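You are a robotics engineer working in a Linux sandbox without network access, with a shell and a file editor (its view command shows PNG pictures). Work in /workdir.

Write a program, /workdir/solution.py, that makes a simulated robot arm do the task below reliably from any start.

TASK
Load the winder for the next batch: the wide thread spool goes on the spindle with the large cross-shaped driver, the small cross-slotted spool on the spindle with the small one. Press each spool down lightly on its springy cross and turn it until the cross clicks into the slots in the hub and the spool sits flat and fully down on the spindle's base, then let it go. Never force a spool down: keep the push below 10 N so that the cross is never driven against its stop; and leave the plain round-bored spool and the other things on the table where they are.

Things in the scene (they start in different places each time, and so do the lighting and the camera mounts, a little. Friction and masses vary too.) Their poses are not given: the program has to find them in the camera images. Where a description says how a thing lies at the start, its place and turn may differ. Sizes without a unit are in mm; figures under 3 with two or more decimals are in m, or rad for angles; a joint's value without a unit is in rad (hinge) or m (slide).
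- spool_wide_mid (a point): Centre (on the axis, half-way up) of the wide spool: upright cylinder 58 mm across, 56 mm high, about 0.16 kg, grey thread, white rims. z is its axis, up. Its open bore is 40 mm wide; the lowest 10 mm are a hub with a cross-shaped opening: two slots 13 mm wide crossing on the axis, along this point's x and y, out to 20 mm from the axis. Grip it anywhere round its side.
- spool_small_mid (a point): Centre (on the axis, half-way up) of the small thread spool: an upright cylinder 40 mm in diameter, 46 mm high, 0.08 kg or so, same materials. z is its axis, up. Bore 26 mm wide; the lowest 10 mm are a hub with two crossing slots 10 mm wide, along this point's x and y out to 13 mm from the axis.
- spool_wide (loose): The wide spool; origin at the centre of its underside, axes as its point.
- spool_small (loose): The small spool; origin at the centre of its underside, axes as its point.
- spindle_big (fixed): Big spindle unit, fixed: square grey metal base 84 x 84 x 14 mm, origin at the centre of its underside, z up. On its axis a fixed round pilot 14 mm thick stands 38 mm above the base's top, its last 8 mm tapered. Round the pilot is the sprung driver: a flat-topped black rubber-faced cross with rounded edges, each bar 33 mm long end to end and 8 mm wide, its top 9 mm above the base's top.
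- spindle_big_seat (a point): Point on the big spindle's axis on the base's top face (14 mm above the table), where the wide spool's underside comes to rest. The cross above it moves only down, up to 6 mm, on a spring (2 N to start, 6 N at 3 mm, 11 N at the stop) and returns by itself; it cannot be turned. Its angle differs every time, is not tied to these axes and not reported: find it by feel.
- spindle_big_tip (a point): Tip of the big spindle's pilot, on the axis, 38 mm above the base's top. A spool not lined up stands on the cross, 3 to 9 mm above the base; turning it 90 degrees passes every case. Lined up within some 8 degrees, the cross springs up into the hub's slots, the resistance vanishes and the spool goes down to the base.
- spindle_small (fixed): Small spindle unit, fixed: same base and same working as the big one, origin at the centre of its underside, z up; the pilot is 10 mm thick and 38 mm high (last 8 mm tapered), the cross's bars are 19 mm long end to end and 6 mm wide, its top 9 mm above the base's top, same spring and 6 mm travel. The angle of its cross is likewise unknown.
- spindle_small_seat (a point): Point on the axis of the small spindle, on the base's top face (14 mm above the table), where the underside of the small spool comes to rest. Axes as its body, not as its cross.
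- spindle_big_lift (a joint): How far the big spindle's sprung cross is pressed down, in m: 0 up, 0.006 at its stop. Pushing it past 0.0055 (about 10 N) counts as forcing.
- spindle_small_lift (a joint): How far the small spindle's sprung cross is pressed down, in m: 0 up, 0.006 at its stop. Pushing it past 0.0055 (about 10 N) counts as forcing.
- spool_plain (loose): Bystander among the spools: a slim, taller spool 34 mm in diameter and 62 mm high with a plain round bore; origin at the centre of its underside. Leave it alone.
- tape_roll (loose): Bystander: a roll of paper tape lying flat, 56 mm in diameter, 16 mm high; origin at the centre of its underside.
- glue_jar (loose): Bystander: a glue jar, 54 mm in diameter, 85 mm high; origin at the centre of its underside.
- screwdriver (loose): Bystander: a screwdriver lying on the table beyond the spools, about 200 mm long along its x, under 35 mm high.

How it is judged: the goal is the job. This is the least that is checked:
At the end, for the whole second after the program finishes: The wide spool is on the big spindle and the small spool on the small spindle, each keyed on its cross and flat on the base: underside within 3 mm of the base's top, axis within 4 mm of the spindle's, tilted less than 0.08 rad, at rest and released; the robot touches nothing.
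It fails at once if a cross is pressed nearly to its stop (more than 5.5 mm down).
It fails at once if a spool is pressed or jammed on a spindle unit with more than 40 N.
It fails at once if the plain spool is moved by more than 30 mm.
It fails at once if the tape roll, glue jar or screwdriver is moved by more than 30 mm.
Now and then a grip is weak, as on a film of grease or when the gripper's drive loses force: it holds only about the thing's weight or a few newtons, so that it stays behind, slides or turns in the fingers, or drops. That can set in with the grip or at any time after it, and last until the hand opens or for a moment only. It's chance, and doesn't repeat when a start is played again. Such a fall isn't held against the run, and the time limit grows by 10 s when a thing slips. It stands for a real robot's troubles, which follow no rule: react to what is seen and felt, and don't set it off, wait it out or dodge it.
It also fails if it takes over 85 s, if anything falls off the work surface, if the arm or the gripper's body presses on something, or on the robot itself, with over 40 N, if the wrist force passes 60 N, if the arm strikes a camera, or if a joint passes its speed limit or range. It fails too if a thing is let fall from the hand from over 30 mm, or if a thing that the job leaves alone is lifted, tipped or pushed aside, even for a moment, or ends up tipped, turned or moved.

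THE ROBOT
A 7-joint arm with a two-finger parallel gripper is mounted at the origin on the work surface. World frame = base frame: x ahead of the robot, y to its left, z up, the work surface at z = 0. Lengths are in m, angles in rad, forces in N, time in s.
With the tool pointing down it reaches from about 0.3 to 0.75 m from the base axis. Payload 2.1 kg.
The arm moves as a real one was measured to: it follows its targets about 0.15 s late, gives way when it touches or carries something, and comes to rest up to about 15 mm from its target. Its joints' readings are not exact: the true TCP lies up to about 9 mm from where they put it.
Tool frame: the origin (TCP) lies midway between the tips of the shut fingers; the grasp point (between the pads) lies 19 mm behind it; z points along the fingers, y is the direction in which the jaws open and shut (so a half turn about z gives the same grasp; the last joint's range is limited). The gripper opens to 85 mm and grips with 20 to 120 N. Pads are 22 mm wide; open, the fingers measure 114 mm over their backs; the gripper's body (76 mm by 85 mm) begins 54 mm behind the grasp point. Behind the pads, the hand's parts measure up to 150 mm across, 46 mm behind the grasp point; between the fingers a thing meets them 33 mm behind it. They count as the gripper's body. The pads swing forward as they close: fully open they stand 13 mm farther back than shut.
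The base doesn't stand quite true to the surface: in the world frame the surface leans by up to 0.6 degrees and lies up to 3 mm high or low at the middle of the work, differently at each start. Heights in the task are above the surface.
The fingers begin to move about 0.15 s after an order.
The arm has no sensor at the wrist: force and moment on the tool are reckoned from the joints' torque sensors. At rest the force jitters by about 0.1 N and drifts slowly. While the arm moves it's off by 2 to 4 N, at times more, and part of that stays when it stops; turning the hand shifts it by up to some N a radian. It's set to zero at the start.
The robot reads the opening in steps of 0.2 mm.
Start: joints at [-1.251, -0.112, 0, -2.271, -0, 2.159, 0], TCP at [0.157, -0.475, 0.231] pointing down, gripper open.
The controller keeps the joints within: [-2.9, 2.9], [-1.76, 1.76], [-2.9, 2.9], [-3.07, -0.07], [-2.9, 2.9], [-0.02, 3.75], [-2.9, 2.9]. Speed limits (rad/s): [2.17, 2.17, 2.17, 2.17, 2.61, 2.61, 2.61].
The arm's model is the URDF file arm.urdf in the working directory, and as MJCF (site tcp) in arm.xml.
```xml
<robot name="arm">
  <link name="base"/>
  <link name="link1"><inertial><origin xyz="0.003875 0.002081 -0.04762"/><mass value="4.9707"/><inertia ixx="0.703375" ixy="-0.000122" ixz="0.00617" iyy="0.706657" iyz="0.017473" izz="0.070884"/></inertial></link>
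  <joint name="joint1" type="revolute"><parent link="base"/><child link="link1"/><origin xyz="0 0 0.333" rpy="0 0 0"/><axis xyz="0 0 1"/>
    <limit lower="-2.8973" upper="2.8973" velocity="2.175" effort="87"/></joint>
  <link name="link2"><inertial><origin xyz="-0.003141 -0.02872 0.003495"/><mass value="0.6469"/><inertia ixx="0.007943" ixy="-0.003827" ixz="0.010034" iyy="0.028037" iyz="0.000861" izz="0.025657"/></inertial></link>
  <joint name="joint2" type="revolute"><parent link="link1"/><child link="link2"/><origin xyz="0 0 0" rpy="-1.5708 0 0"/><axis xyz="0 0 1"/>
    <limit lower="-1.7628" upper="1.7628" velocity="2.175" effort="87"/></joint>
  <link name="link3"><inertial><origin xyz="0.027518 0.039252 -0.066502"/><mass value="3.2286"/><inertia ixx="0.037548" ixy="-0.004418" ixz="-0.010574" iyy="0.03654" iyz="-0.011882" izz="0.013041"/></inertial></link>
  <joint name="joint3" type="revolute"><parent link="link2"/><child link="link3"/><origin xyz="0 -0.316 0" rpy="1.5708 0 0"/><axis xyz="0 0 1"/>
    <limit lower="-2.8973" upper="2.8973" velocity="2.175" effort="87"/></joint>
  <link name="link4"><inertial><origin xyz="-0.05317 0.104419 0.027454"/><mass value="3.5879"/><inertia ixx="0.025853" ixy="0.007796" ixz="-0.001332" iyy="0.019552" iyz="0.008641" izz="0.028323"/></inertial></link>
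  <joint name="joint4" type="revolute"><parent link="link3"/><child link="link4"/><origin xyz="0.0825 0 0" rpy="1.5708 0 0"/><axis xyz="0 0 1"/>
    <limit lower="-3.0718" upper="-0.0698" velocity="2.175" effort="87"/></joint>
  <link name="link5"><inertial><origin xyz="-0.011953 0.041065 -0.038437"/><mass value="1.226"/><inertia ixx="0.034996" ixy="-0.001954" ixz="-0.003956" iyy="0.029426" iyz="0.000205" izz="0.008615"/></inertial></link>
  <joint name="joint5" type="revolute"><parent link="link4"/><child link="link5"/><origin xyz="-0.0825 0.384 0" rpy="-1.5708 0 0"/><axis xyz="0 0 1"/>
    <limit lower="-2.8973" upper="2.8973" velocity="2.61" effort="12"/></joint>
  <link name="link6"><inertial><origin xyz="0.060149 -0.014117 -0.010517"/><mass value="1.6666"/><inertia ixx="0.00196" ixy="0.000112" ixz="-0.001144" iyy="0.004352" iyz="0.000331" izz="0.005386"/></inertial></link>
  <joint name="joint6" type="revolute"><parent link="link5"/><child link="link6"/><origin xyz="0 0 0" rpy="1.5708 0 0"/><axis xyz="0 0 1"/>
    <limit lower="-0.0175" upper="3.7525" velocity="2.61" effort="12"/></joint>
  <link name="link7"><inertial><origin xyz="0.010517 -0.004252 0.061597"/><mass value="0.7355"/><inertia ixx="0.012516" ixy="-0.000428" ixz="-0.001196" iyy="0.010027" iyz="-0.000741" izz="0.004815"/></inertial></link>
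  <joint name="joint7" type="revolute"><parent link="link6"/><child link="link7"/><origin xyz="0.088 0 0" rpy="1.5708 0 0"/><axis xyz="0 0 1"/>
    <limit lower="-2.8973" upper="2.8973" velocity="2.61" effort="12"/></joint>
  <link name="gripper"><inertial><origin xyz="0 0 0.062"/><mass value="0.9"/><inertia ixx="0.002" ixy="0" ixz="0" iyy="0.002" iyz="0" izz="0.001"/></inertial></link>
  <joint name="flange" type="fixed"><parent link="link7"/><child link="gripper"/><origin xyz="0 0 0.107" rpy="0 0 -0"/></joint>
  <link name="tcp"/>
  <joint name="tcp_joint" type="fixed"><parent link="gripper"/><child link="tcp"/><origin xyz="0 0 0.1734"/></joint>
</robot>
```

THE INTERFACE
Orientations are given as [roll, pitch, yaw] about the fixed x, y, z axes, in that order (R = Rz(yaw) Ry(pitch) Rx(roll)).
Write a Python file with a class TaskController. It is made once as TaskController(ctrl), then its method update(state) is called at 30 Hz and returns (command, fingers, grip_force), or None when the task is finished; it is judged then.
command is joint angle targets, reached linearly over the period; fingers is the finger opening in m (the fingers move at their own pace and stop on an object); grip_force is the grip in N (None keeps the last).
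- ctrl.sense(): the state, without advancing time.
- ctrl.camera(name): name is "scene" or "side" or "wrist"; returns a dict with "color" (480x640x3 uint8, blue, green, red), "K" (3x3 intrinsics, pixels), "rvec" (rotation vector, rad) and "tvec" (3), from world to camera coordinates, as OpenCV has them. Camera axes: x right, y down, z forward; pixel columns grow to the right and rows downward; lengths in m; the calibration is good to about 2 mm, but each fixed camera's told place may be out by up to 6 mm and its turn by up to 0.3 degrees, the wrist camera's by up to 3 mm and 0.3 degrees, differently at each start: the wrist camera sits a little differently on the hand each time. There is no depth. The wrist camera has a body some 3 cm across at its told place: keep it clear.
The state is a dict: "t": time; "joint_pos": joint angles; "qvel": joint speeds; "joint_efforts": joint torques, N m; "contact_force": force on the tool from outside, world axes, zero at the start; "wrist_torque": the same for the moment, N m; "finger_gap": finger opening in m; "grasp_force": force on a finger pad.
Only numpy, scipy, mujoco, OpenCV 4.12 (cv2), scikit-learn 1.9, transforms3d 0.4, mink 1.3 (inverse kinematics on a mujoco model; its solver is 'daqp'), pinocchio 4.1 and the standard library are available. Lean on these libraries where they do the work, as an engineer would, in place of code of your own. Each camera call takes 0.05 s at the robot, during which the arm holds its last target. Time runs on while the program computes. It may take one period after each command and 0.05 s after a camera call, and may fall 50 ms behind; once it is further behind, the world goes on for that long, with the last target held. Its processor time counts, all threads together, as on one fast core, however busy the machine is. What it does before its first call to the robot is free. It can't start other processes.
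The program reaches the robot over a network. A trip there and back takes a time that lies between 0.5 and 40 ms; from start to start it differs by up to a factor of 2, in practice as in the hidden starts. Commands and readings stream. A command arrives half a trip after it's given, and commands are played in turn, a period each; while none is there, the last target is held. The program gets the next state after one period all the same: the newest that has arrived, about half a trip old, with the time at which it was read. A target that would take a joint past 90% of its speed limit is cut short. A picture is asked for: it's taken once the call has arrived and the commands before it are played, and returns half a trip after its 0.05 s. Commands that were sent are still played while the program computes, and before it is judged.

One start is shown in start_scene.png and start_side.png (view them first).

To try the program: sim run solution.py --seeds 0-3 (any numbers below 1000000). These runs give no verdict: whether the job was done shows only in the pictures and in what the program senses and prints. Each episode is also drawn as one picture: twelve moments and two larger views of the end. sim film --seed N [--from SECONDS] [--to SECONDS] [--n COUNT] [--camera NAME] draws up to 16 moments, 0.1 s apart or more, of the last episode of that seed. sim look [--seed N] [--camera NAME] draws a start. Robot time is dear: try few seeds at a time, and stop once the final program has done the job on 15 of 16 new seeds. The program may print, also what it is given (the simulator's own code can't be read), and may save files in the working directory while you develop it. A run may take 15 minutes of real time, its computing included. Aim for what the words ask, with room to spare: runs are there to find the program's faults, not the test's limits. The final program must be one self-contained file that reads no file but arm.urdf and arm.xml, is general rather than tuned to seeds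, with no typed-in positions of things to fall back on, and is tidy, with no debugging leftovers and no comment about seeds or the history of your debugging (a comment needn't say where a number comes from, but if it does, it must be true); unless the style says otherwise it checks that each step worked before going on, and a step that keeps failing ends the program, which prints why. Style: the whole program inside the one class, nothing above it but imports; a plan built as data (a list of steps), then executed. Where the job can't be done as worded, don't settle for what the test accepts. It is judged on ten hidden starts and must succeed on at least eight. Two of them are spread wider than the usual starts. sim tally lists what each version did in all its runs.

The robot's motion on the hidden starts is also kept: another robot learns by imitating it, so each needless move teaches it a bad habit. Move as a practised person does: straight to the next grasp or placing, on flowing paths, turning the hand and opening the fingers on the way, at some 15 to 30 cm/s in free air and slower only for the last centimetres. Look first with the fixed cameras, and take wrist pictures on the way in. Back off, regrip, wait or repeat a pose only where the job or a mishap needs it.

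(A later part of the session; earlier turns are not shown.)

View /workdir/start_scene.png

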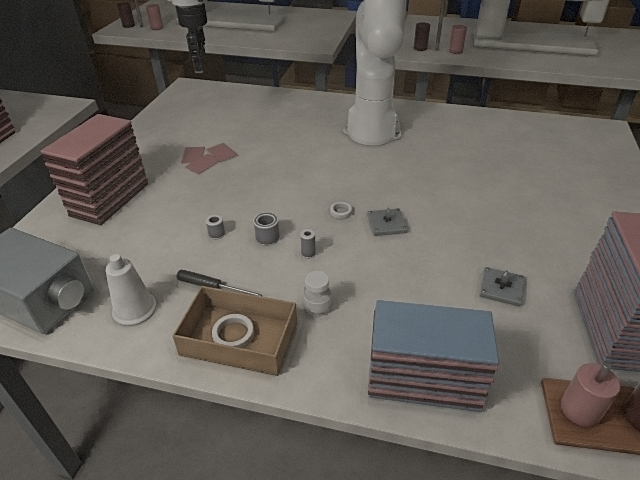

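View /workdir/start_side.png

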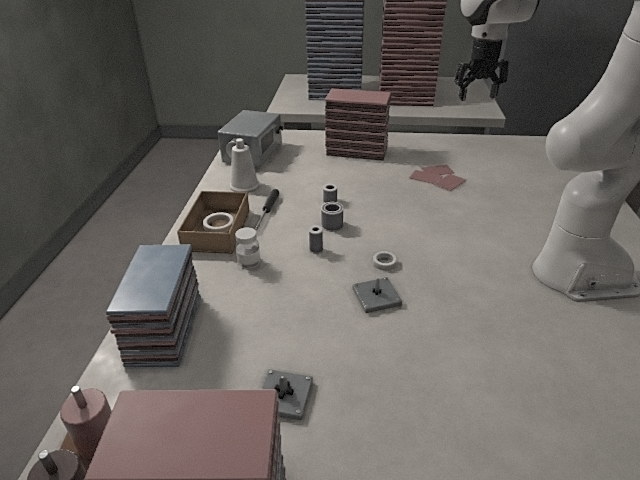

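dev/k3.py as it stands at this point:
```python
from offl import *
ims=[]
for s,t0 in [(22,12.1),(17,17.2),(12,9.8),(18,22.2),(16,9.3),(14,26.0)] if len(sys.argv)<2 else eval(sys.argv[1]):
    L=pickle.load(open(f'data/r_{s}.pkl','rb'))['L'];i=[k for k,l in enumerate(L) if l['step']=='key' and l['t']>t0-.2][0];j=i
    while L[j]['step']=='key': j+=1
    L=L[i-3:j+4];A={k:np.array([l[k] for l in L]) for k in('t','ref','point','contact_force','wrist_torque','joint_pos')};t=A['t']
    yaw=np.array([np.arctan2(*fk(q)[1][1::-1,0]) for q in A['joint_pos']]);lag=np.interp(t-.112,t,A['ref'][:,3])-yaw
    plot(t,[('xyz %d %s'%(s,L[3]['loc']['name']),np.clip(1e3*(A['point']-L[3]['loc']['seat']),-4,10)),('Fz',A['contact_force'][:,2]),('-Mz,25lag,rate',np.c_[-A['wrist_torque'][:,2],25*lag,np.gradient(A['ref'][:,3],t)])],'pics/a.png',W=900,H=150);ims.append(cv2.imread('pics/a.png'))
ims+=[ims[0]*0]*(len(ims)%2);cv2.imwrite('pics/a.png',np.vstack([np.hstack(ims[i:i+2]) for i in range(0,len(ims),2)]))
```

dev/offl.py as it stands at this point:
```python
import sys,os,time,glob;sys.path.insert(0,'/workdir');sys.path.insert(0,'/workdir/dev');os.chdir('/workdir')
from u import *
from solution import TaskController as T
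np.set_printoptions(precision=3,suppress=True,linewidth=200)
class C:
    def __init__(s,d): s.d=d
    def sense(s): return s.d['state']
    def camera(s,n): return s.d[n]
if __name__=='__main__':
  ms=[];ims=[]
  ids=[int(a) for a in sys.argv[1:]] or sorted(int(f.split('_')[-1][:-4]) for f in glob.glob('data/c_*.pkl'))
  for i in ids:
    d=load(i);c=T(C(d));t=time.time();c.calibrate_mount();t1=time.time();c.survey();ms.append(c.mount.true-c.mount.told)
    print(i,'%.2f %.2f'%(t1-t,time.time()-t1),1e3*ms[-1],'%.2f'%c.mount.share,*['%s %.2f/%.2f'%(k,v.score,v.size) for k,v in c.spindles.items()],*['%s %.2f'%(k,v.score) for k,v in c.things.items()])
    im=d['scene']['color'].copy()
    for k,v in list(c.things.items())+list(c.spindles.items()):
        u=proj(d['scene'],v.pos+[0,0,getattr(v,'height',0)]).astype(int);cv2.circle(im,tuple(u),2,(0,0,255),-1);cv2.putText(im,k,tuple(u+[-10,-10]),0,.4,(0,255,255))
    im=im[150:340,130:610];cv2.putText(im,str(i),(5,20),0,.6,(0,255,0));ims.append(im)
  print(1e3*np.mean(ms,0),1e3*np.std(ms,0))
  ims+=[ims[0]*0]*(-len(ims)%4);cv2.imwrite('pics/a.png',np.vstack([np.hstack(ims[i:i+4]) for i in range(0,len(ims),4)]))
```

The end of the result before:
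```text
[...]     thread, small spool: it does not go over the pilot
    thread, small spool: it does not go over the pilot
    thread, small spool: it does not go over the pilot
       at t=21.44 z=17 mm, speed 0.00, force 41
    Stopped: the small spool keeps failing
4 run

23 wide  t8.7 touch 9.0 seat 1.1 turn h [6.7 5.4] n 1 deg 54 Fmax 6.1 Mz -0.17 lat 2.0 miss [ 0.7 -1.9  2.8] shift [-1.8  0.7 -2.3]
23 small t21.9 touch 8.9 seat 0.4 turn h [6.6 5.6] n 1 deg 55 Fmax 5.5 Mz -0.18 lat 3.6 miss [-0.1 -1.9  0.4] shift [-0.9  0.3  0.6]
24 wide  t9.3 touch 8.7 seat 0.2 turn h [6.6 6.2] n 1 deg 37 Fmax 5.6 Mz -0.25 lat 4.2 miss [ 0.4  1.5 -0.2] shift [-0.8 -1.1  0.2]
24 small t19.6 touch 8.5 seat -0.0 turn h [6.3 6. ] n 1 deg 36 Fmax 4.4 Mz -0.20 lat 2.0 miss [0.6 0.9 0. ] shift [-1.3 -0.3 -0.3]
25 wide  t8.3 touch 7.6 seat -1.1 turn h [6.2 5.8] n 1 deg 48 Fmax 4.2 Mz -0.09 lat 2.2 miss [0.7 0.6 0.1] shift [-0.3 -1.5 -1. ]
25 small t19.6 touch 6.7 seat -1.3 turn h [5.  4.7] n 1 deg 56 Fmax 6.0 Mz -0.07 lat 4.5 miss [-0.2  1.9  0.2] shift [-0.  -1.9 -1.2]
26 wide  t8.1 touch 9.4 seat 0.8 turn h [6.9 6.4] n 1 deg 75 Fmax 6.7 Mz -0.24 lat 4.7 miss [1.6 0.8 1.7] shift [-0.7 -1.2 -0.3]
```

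```bash
cd /workdir/dev; python k3.py "[(23,8.7),(23,21.9),(24,9.3),(25,19.6),(26,8.1),(25,8.3)]"; cd ..; cp pics/a.png pics/a17.png; python dev/show.py 26 18 23
```

View /workdir/pics/a17.png

View /workdir/pics/a.png

View /workdir/pics/b.png

```text
18.02 thread small | 20.86 carry small | 21.44 put_down small | 21.74  None | 
19.49 sight_close    [639.6 252.1  33.4] [-5.  9. -0.] 0.73 [ 0.9  0.1 16.5]
19.52 sight_spindle  [637.6 253.3   2.3] [ 0. -1.  9.] 0.68 [-1.4 -0.2 47.6]
20.73 sight_close    [637.3 252.5  16.4] [-5. 11. -0.] 0.75 [ 1.   0.2 16.5]
20.79 sight_close    [637.6 252.5  15.7] [-5. 12. -0.] 0.72 [ 1.2  0.1 17. ]
20.86 sight_close    [637.4 252.5  15.9] [-6. 12. -0.] 0.75 [ 1.1  0.2 16.7]
20.89 sight_spindle  [637.7 253.8   2.4] [-0.  0. -0.] 0.69 [ 0.8 -1.1 30.2]
20.96 sight_close    [637.4 252.5  15.9] [-6. 13. -0.] 0.74 [ 1.   0.2 16.7]
21.03 sight_close    [637.4 252.5  16.1] [-6. 13.  0.] 0.73 [ 1.   0.2 16.6]
21.10 sight_close    [637.4 252.5  16.1] [-6. 13. -0.] 0.76 [ 1.   0.3 16.6]
21.13 sight_spindle  [637.8 253.8   2.4] [ 0. -0. -2.] 0.73 [ 0.8 -1.1 30.3]
21.20 sight_close    [637.5 252.5  16.1] [-6. 13. -0.] 0.75 [ 1.   0.3 16.6]
21.27 sight_close    [637.7 252.5  15.7] [-5. 12. -0.] 0.70 [ 1.2  0.1 17. ]
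21.34 sight_close    [637.4 252.5  16. ] [-6. 13. -0.] 0.74 [ 1.   0.3 16.6]
21.38 sight_spindle  [637.6 253.9   2.4] [ 0. -0.  1.] 0.69 [ 0.6 -1.  30.2]
21.44 sight_close    [637.7 252.6  15.6] [-5. 12. -0.] 0.72 [ 1.2  0.1 16.9]
```

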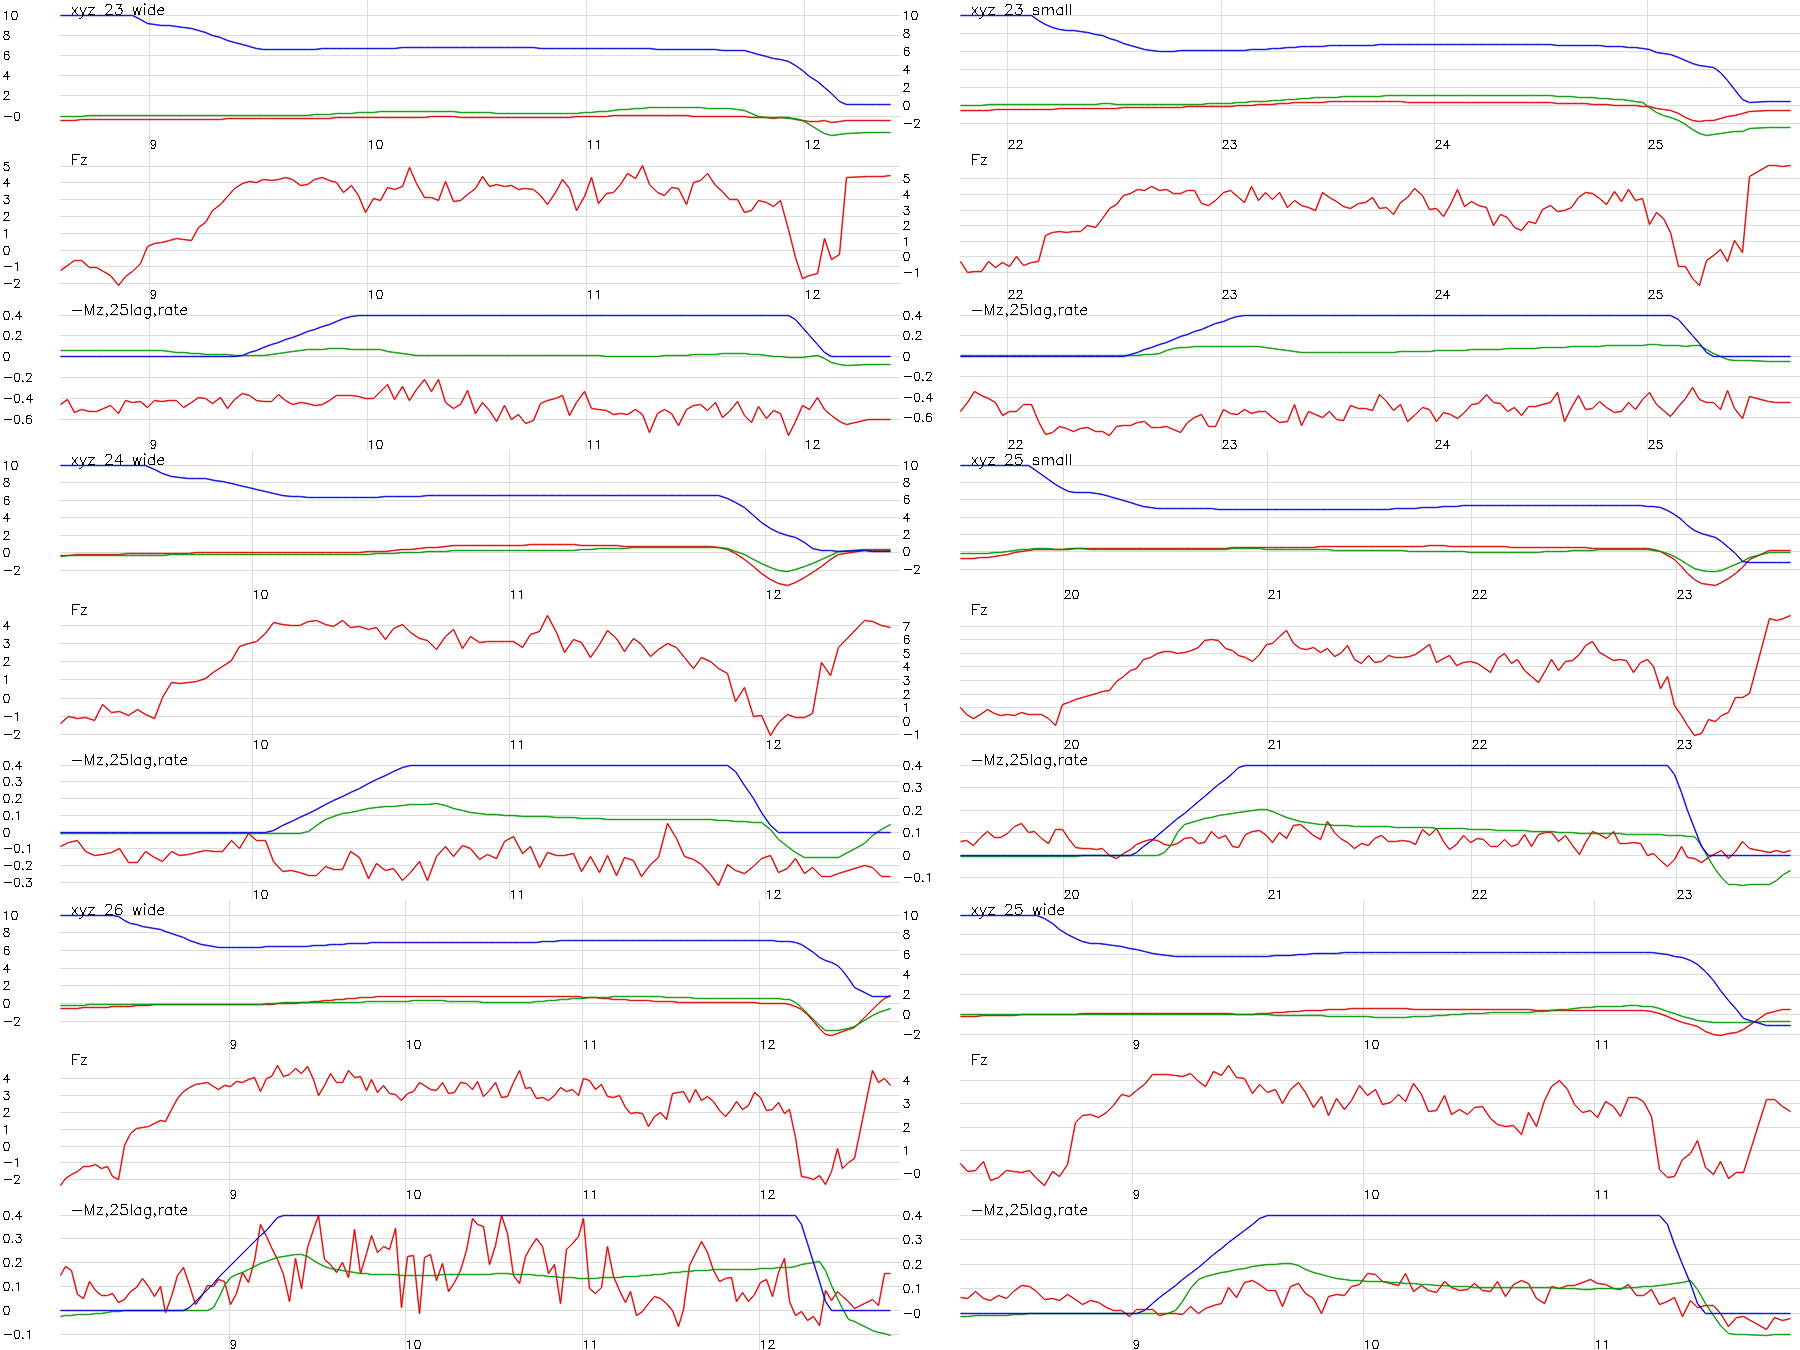

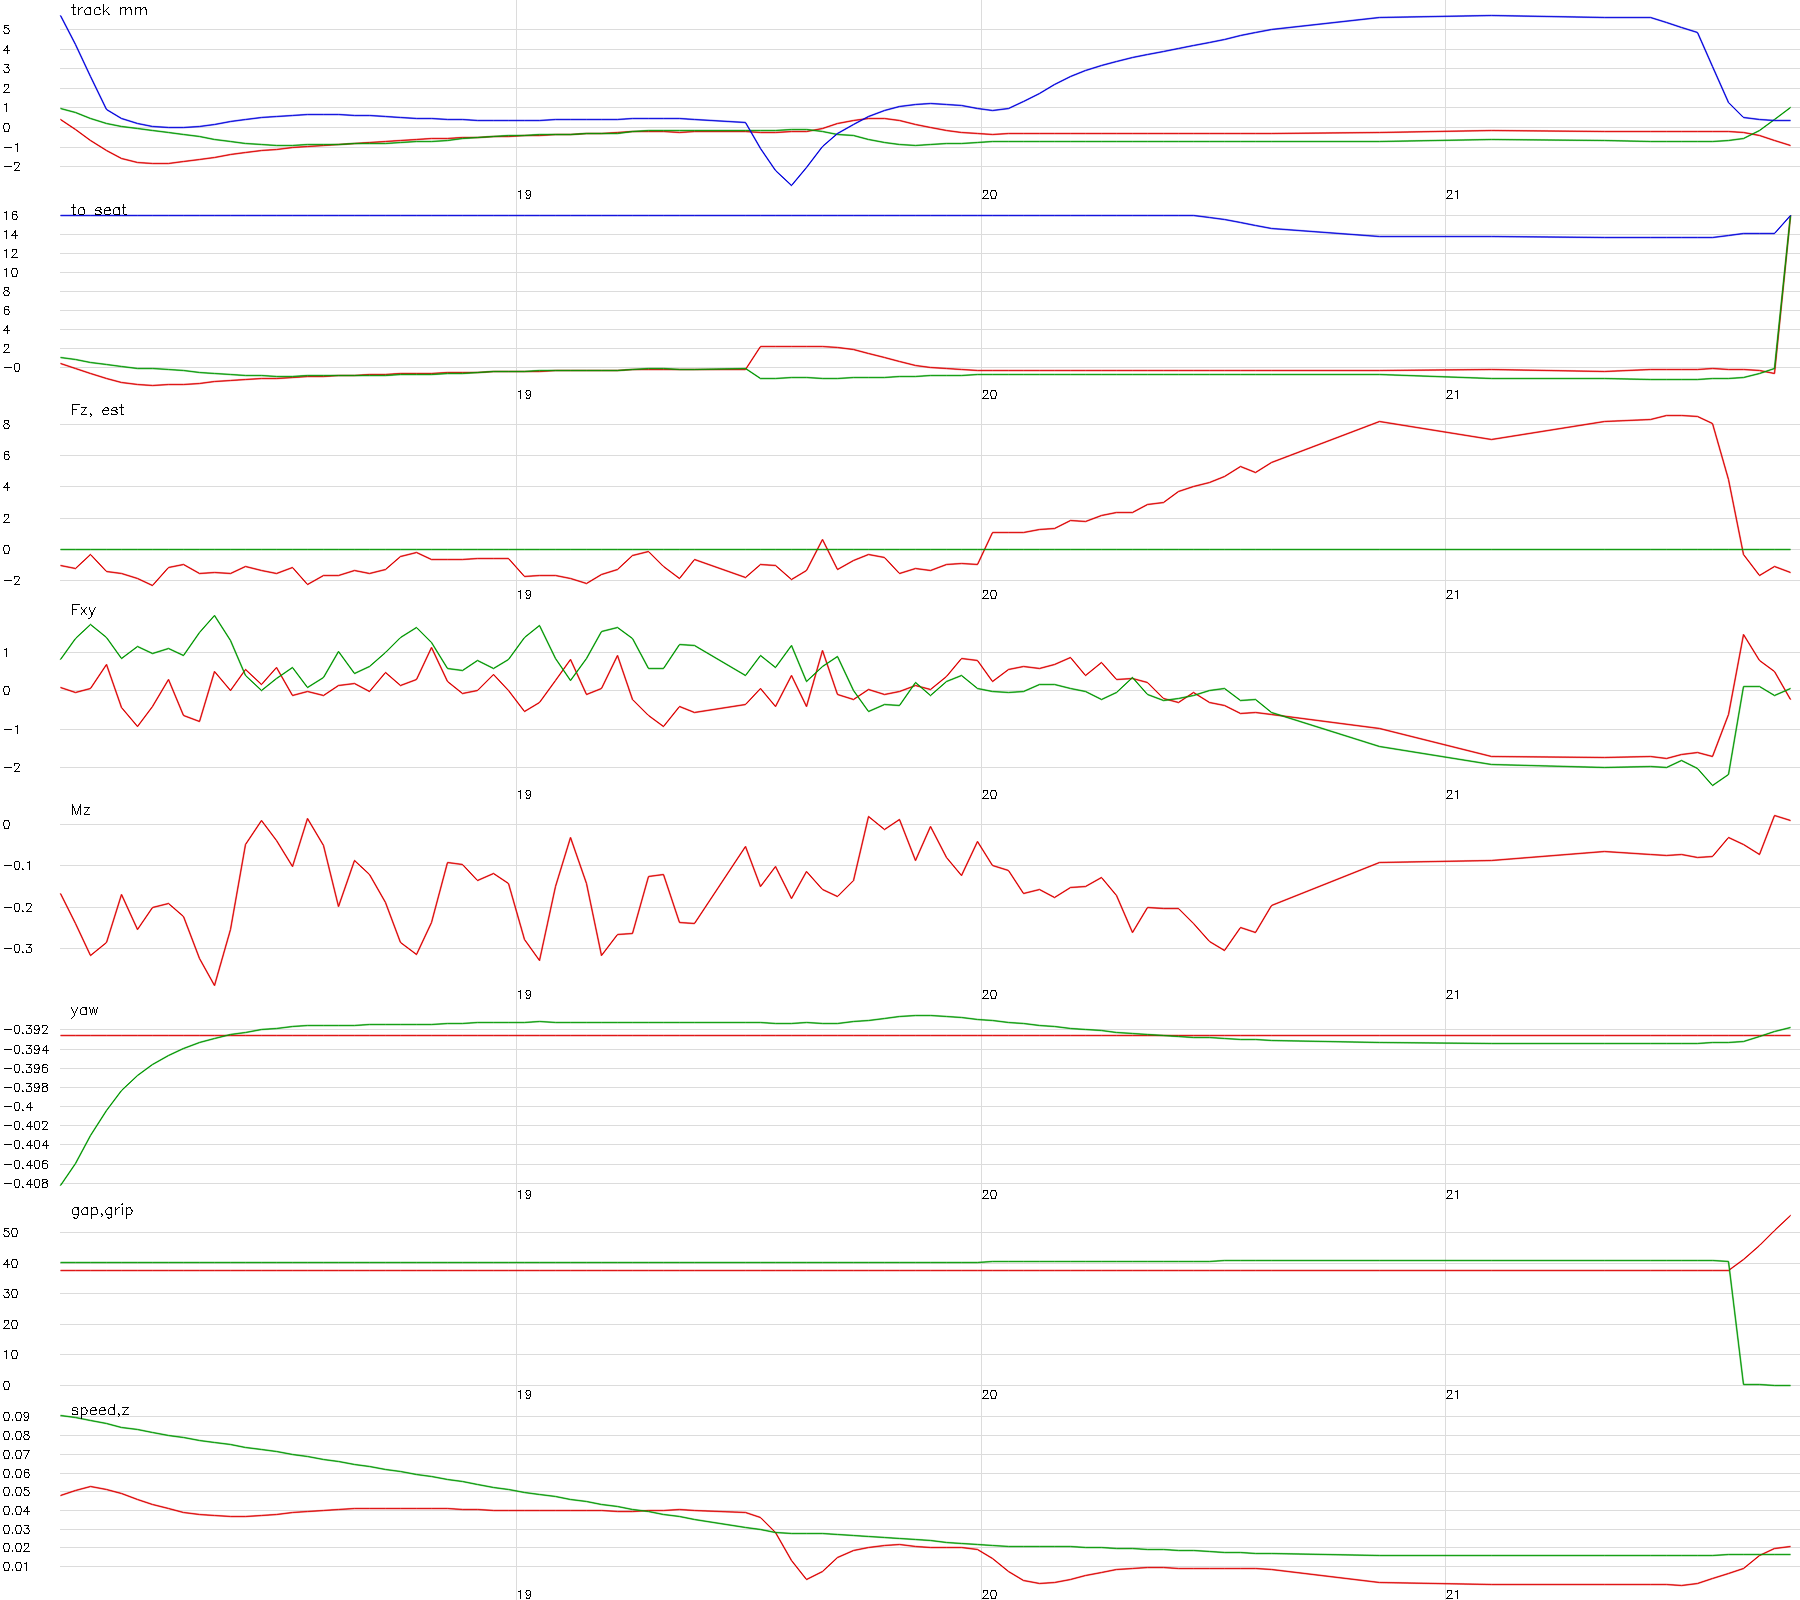

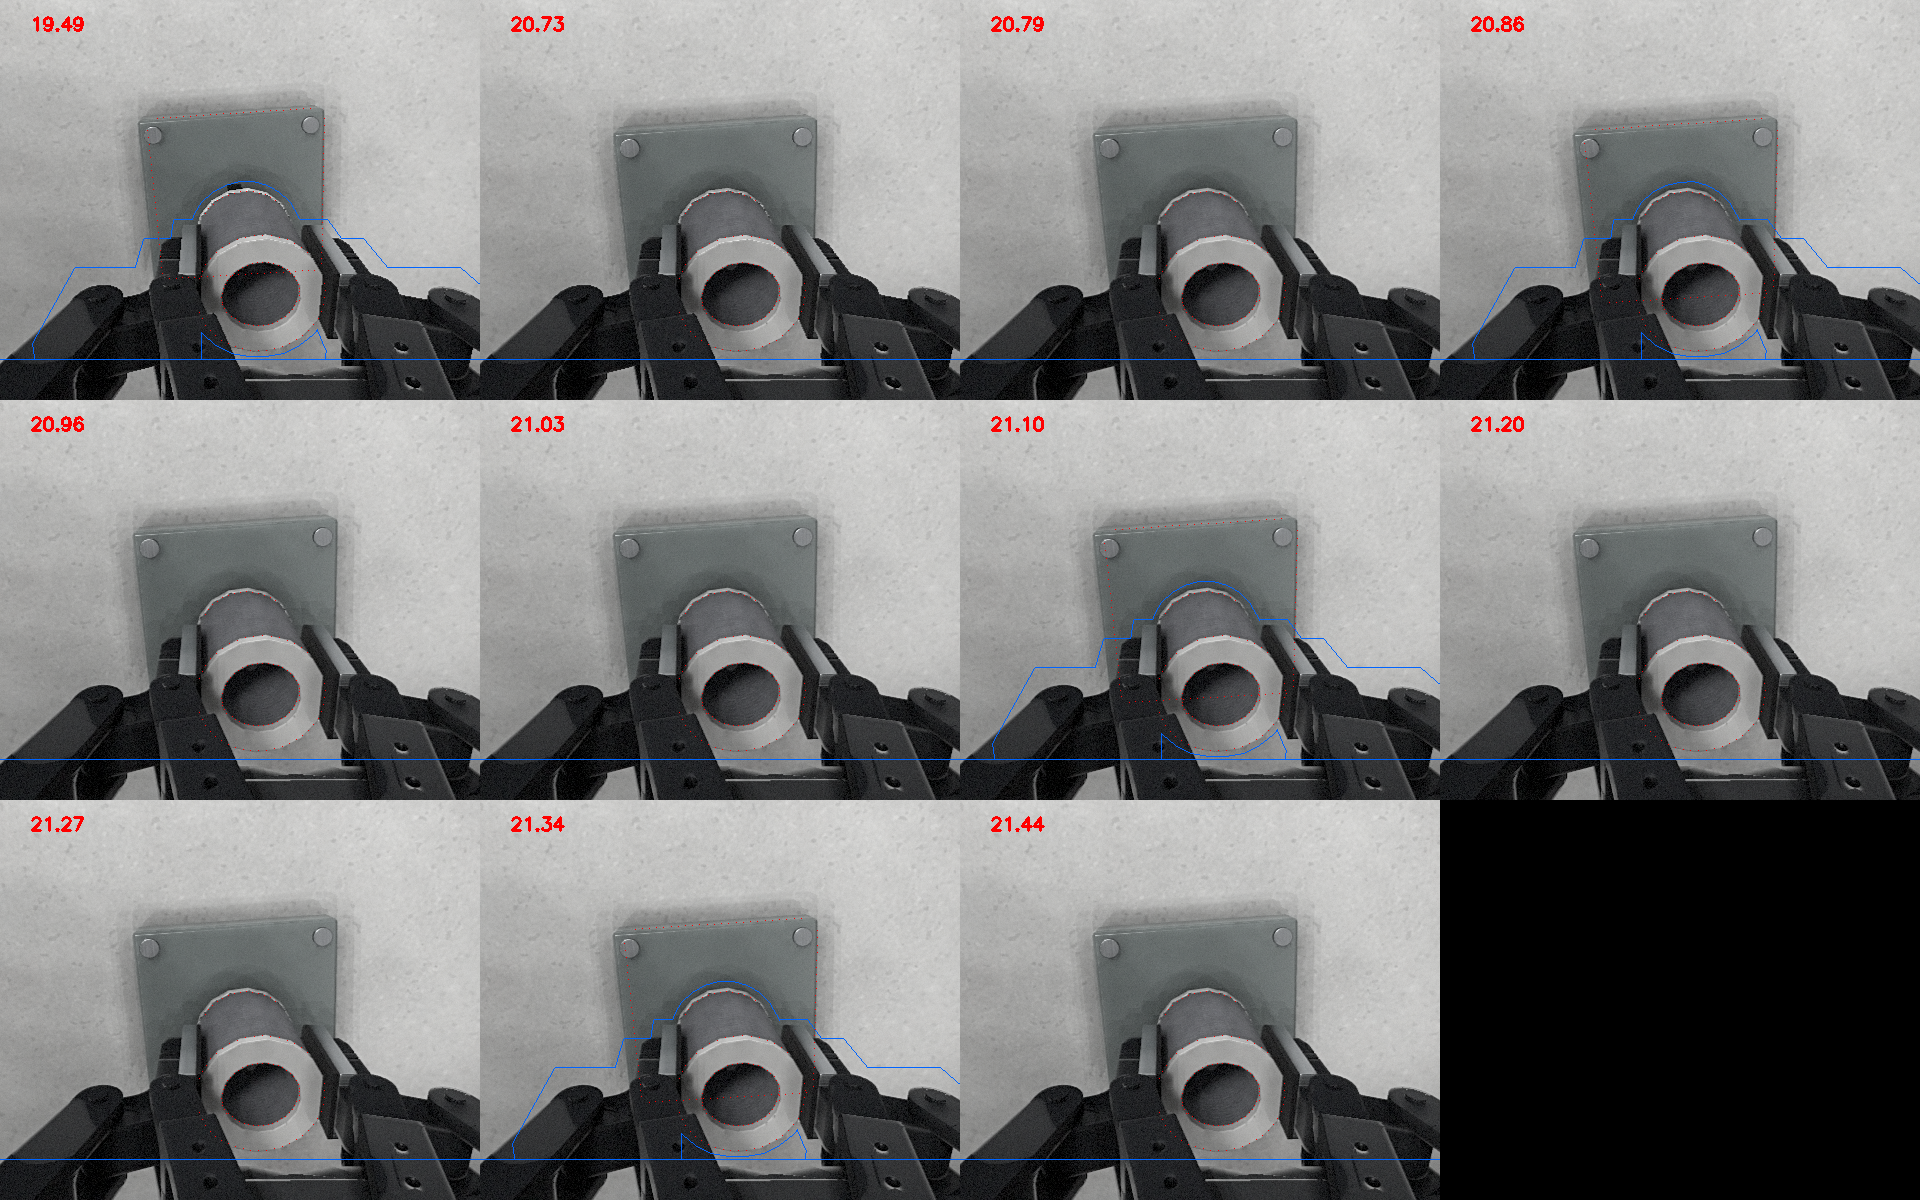

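```bash
cd /workdir; python dev/show.py 26 0 19.6; cd dev; python - <<'EOF'
from offl import *
R=pickle.load(open('data/r_26.pkl','rb'));c=T(C(load(26)));c.calibrate_mount();c.survey();print(c.spindles)
ims=[]
for f in R['F']:
    if f['who']=='sight_spindle' and f['t']<19.6:
        c.ctrl=C({'wrist':R['shots'][f['k']][1],'state':R['shots'][f['k']][2]});v=c.shoot('wrist');I=cv2.cvtColor(np.uint8(np.clip(v.blue*2.5+100,0,255)),cv2.COLOR_GRAY2BGR)
        I2=R['shots'][f['k']][1]['color'].copy()
        for u in c.project(v,f['pts']).round().astype(int): cv2.circle(I,tuple(u),1,(0,0,255),-1)
        ims.append(np.vstack([I[60:400,200:560],I2[60:400,200:560]]))
cv2.imwrite('pics/a.png',np.hstack(ims[-5:]))
for s in range(7,27):
    R=pickle.load(open(f'data/r_{s}.pkl','rb'));print(s,*['%.1f(%.2f)'%(f['pos'][2]*1e3,f['share']) for f in R['F'] if f['who']=='sight_spindle'][:10],'floor',[round(t['floor']*1e3,1) for t in R['things'].values() if 'floor' in t])
EOF
```

View /workdir/pics/a.png

```text
0.20 pick wide | 3.63 carry wide | 6.17 thread wide | 8.14 key wide | 12.64 release wide | 13.14 pick small | 15.55 carry small | 17.78 thread small | 
2.07 sight_spool    [ 442.3 -328.2   -2. ] [-17.   2.   0.] 0.66 [ 24.8 -26.1 126.3]
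2.67 sight_spool    [ 438.9 -329.9   -1.9] [-20.   2.   0.] 0.98 [-2.   1.6 81.1]
4.10 sight_close    [ 438.7 -329.4   14.4] [-10.   1.  -0.] 0.86 [-1.9  0.1 18.7]
5.83 sight_close    [459.5  47.6  81.5] [-13.   1.  -0.] 0.87 [-1.7  0.3 18.7]
5.87 sight_spindle  [466.6 110.   10.2] [ -2.  -1. -39.] 0.88 [-27.6 -57.   90. ]
6.14 sight_close    [464.6 103.5  79.1] [-10.   1.  -0.] 0.84 [-1.7  0.1 18.8]
6.17 sight_spindle  [466.7 110.2  10.8] [ 0. -0. -4.] 1.00 [-3.3 -6.8 87.1]
7.31 sight_close    [466.2 109.8  41.2] [-13.   0.   0.] 0.86 [-1.6  0.2 18.8]
7.34 sight_spindle  [465.6 110.4  11.7] [-1.  1.  2.] 1.00 [-2.4 -0.  48.2]
12.64 sight_close    [463.6 108.6  12.4] [-6. -8. -0.] 0.86 [-1.5  0.  19. ]
13.14 sight_close    [466.5 110.   13.2] [-10. -13.  -0.] 0.95 [-1.2  1.3 19.6]
13.14 sight_spindle  [464.9 109.2  11.5] [-1. -1.  3.] 0.97 [-3.   0.8 21.3]
13.88 sight_spool    [493.8  -2.2   0.2] [-6.  2. -0.] 0.65 [-36.5  43.5 123.6]
14.68 sight_spool    [492.3  -0.9  -1. ] [-18. -17.   0.] 0.91 [ 0.9 -0.2 69.3]
16.02 sight_close    [494.   -0.8  14.4] [-11.  -6.   0.] 0.74 [ 0.6  0.1 15.9]
17.35 sight_close    [596.7 197.2  97.7] [-11.   5.  -0.] 0.76 [ 0.7  0.3 16.2]
17.38 sight_spindle  [640.5 255.1   2.7] [-1. -0. 48.] 0.96 [ 42.  -59.4 111.2]
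17.75 sight_close    [634.7 250.8  96.2] [-6.  9. -0.] 0.72 [ 1.   0.  16.7]
17.78 sight_spindle  [640.  252.3   2.5] [-0. -1. 11.] 0.68 [  5.4  -3.5 110.4]
19.49 sight_close    [639.6 252.1  33.4] [-5.  9. -0.] 0.73 [ 0.9  0.1 16.5]
19.52 sight_spindle  [637.6 253.3   2.3] [ 0. -1.  9.] 0.68 [-1.4 -0.2 47.6]
{'small': namespace(pos=array([0.63 , 0.261, 0.014]), yaw=np.float64(1.1780972450961724), size=np.float32(0.30978873), sighted=False), 'big': namespace(pos=array([0.466, 0.119, 0.014]), yaw=np.float64(0.2617993877991494), size=np.float32(1.1914676), sighted=False)}
7 17.7(1.00) 18.9(1.00) 18.9(1.00) 18.7(1.00) 19.4(1.00) 22.3(1.00) 21.8(1.00) 21.1(0.98) 21.5(1.00) floor [np.float64(0.3), np.float64(1.6)]
8 12.8(1.00) 15.5(1.00) 15.3(1.00) 14.9(1.00) 13.4(1.00) 14.0(1.00) 14.0(1.00) 15.2(1.00) floor [np.float64(-0.0), np.float64(0.4)]
9 14.4(1.00) 14.6(1.00) 13.9(1.00) 14.2(1.00) 9.8(0.95) 14.1(1.00) 14.3(1.00) 14.3(1.00) 13.8(1.00) floor [np.float64(0.2), np.float64(0.4)]
10 14.8(1.00) 15.3(1.00) 16.0(1.00) 17.6(0.97) 14.5(0.88) 17.8(1.00) 18.5(0.97) 18.7(0.98) floor [np.float64(3.2), np.float64(1.1)]
11 12.0(0.99) 13.8(1.00) 13.1(1.00) 13.4(1.00) 9.7(0.98) 11.7(1.00) 10.9(1.00) 12.3(1.00) floor [np.float64(-3.0), np.float64(-3.0)]
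12 16.2(1.00) 17.0(0.98) 16.9(0.93) 17.6(0.98) 14.7(1.00) 16.3(1.00) 15.9(0.98) 17.0(0.93) floor [np.float64(4.4), np.float64(2.3)]
13 15.0(0.98) 18.3(1.00) 18.0(1.00) 17.0(1.00) 17.0(1.00) 17.6(1.00) 16.6(1.00) 16.2(0.91) floor [np.float64(0.6), np.float64(0.4)]
14 10.1(0.94) 12.7(1.00) 12.8(0.95) 12.5(0.95) 13.5(0.99) 14.0(0.97) 14.5(0.95) 15.4(0.89) floor [np.float64(3.4), np.float64(2.1)]
15 13.3(0.90) 15.5(1.00) 15.3(1.00) 15.4(0.98) 11.2(0.86) 14.9(1.00) 14.0(1.00) 15.7(0.93) floor [np.float64(-3.9), np.float64(-5.6)]
16 17.1(1.00) 17.5(1.00) 17.7(1.00) 17.4(0.98) 17.2(1.00) 17.3(0.97) 14.8(1.00) 16.7(1.00) 17.0(1.00) 16.6(1.00) floor [np.float64(3.9), np.float64(4.7)]
17 18.2(1.00) 20.6(1.00) 20.1(1.00) 19.4(0.98) 13.7(1.00) 18.4(1.00) 18.8(1.00) 18.2(1.00) 17.6(1.00) floor [np.float64(1.5), np.float64(0.2)]
18 16.2(1.00) 17.5(1.00) 17.2(1.00) 17.3(1.00) 17.4(1.00) 13.5(0.87) 17.2(1.00) 17.1(1.00) 18.0(1.00) floor [np.float64(2.6), np.float64(3.1)]
19 13.9(0.94) 15.3(1.00) 15.0(1.00) 16.0(1.00) 17.2(0.91) 18.3(1.00) 17.9(1.00) 18.0(1.00) floor [np.float64(-2.9), np.float64(-0.4)]
20 15.2(1.00) 17.0(1.00) 16.8(1.00) 15.4(0.98) 11.1(1.00) 13.7(1.00) 13.4(1.00) 14.8(0.95) floor [np.float64(2.5), np.float64(2.8)]
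21 15.6(1.00) 16.8(1.00) 16.6(0.98) 16.4(0.95) 14.8(0.94) 17.2(1.00) 16.8(0.96) 15.7(0.95) 16.3(1.00) floor [np.float64(4.1), np.float64(1.7)]
22 13.5(1.00) 13.8(1.00) 13.5(1.00) 13.5(1.00) 13.3(0.98) 11.2(1.00) 13.0(1.00) 13.1(1.00) 14.4(0.98) 14.2(0.97) floor [np.float64(0.8), np.float64(0.4)]
23 16.2(1.00) 17.9(1.00) 17.5(1.00) 15.2(0.93) 13.0(0.79) 16.2(1.00) 15.9(1.00) 16.5(0.98) floor [np.float64(4.2), np.float64(4.7)]
24 17.9(0.98) 20.1(1.00) 20.4(1.00) 20.6(1.00) 14.9(1.00) 18.3(1.00) 18.2(1.00) 17.9(1.00) floor [np.float64(0.8), np.float64(-2.4)]
25 16.2(1.00) 16.8(1.00) 17.0(0.98) 16.0(1.00) 15.4(0.99) 16.1(1.00) 16.7(0.98) 15.6(1.00) floor [np.float64(2.1), np.float64(1.0)]
26 10.2(0.88) 10.8(1.00) 11.7(1.00) 11.5(0.97) 2.7(0.96) 2.5(0.68) 2.3(0.68) 2.4(0.69) 2.4(0.73) 2.4(0.69) floor [np.float64(-1.0), np.float64(-1.9)]
```

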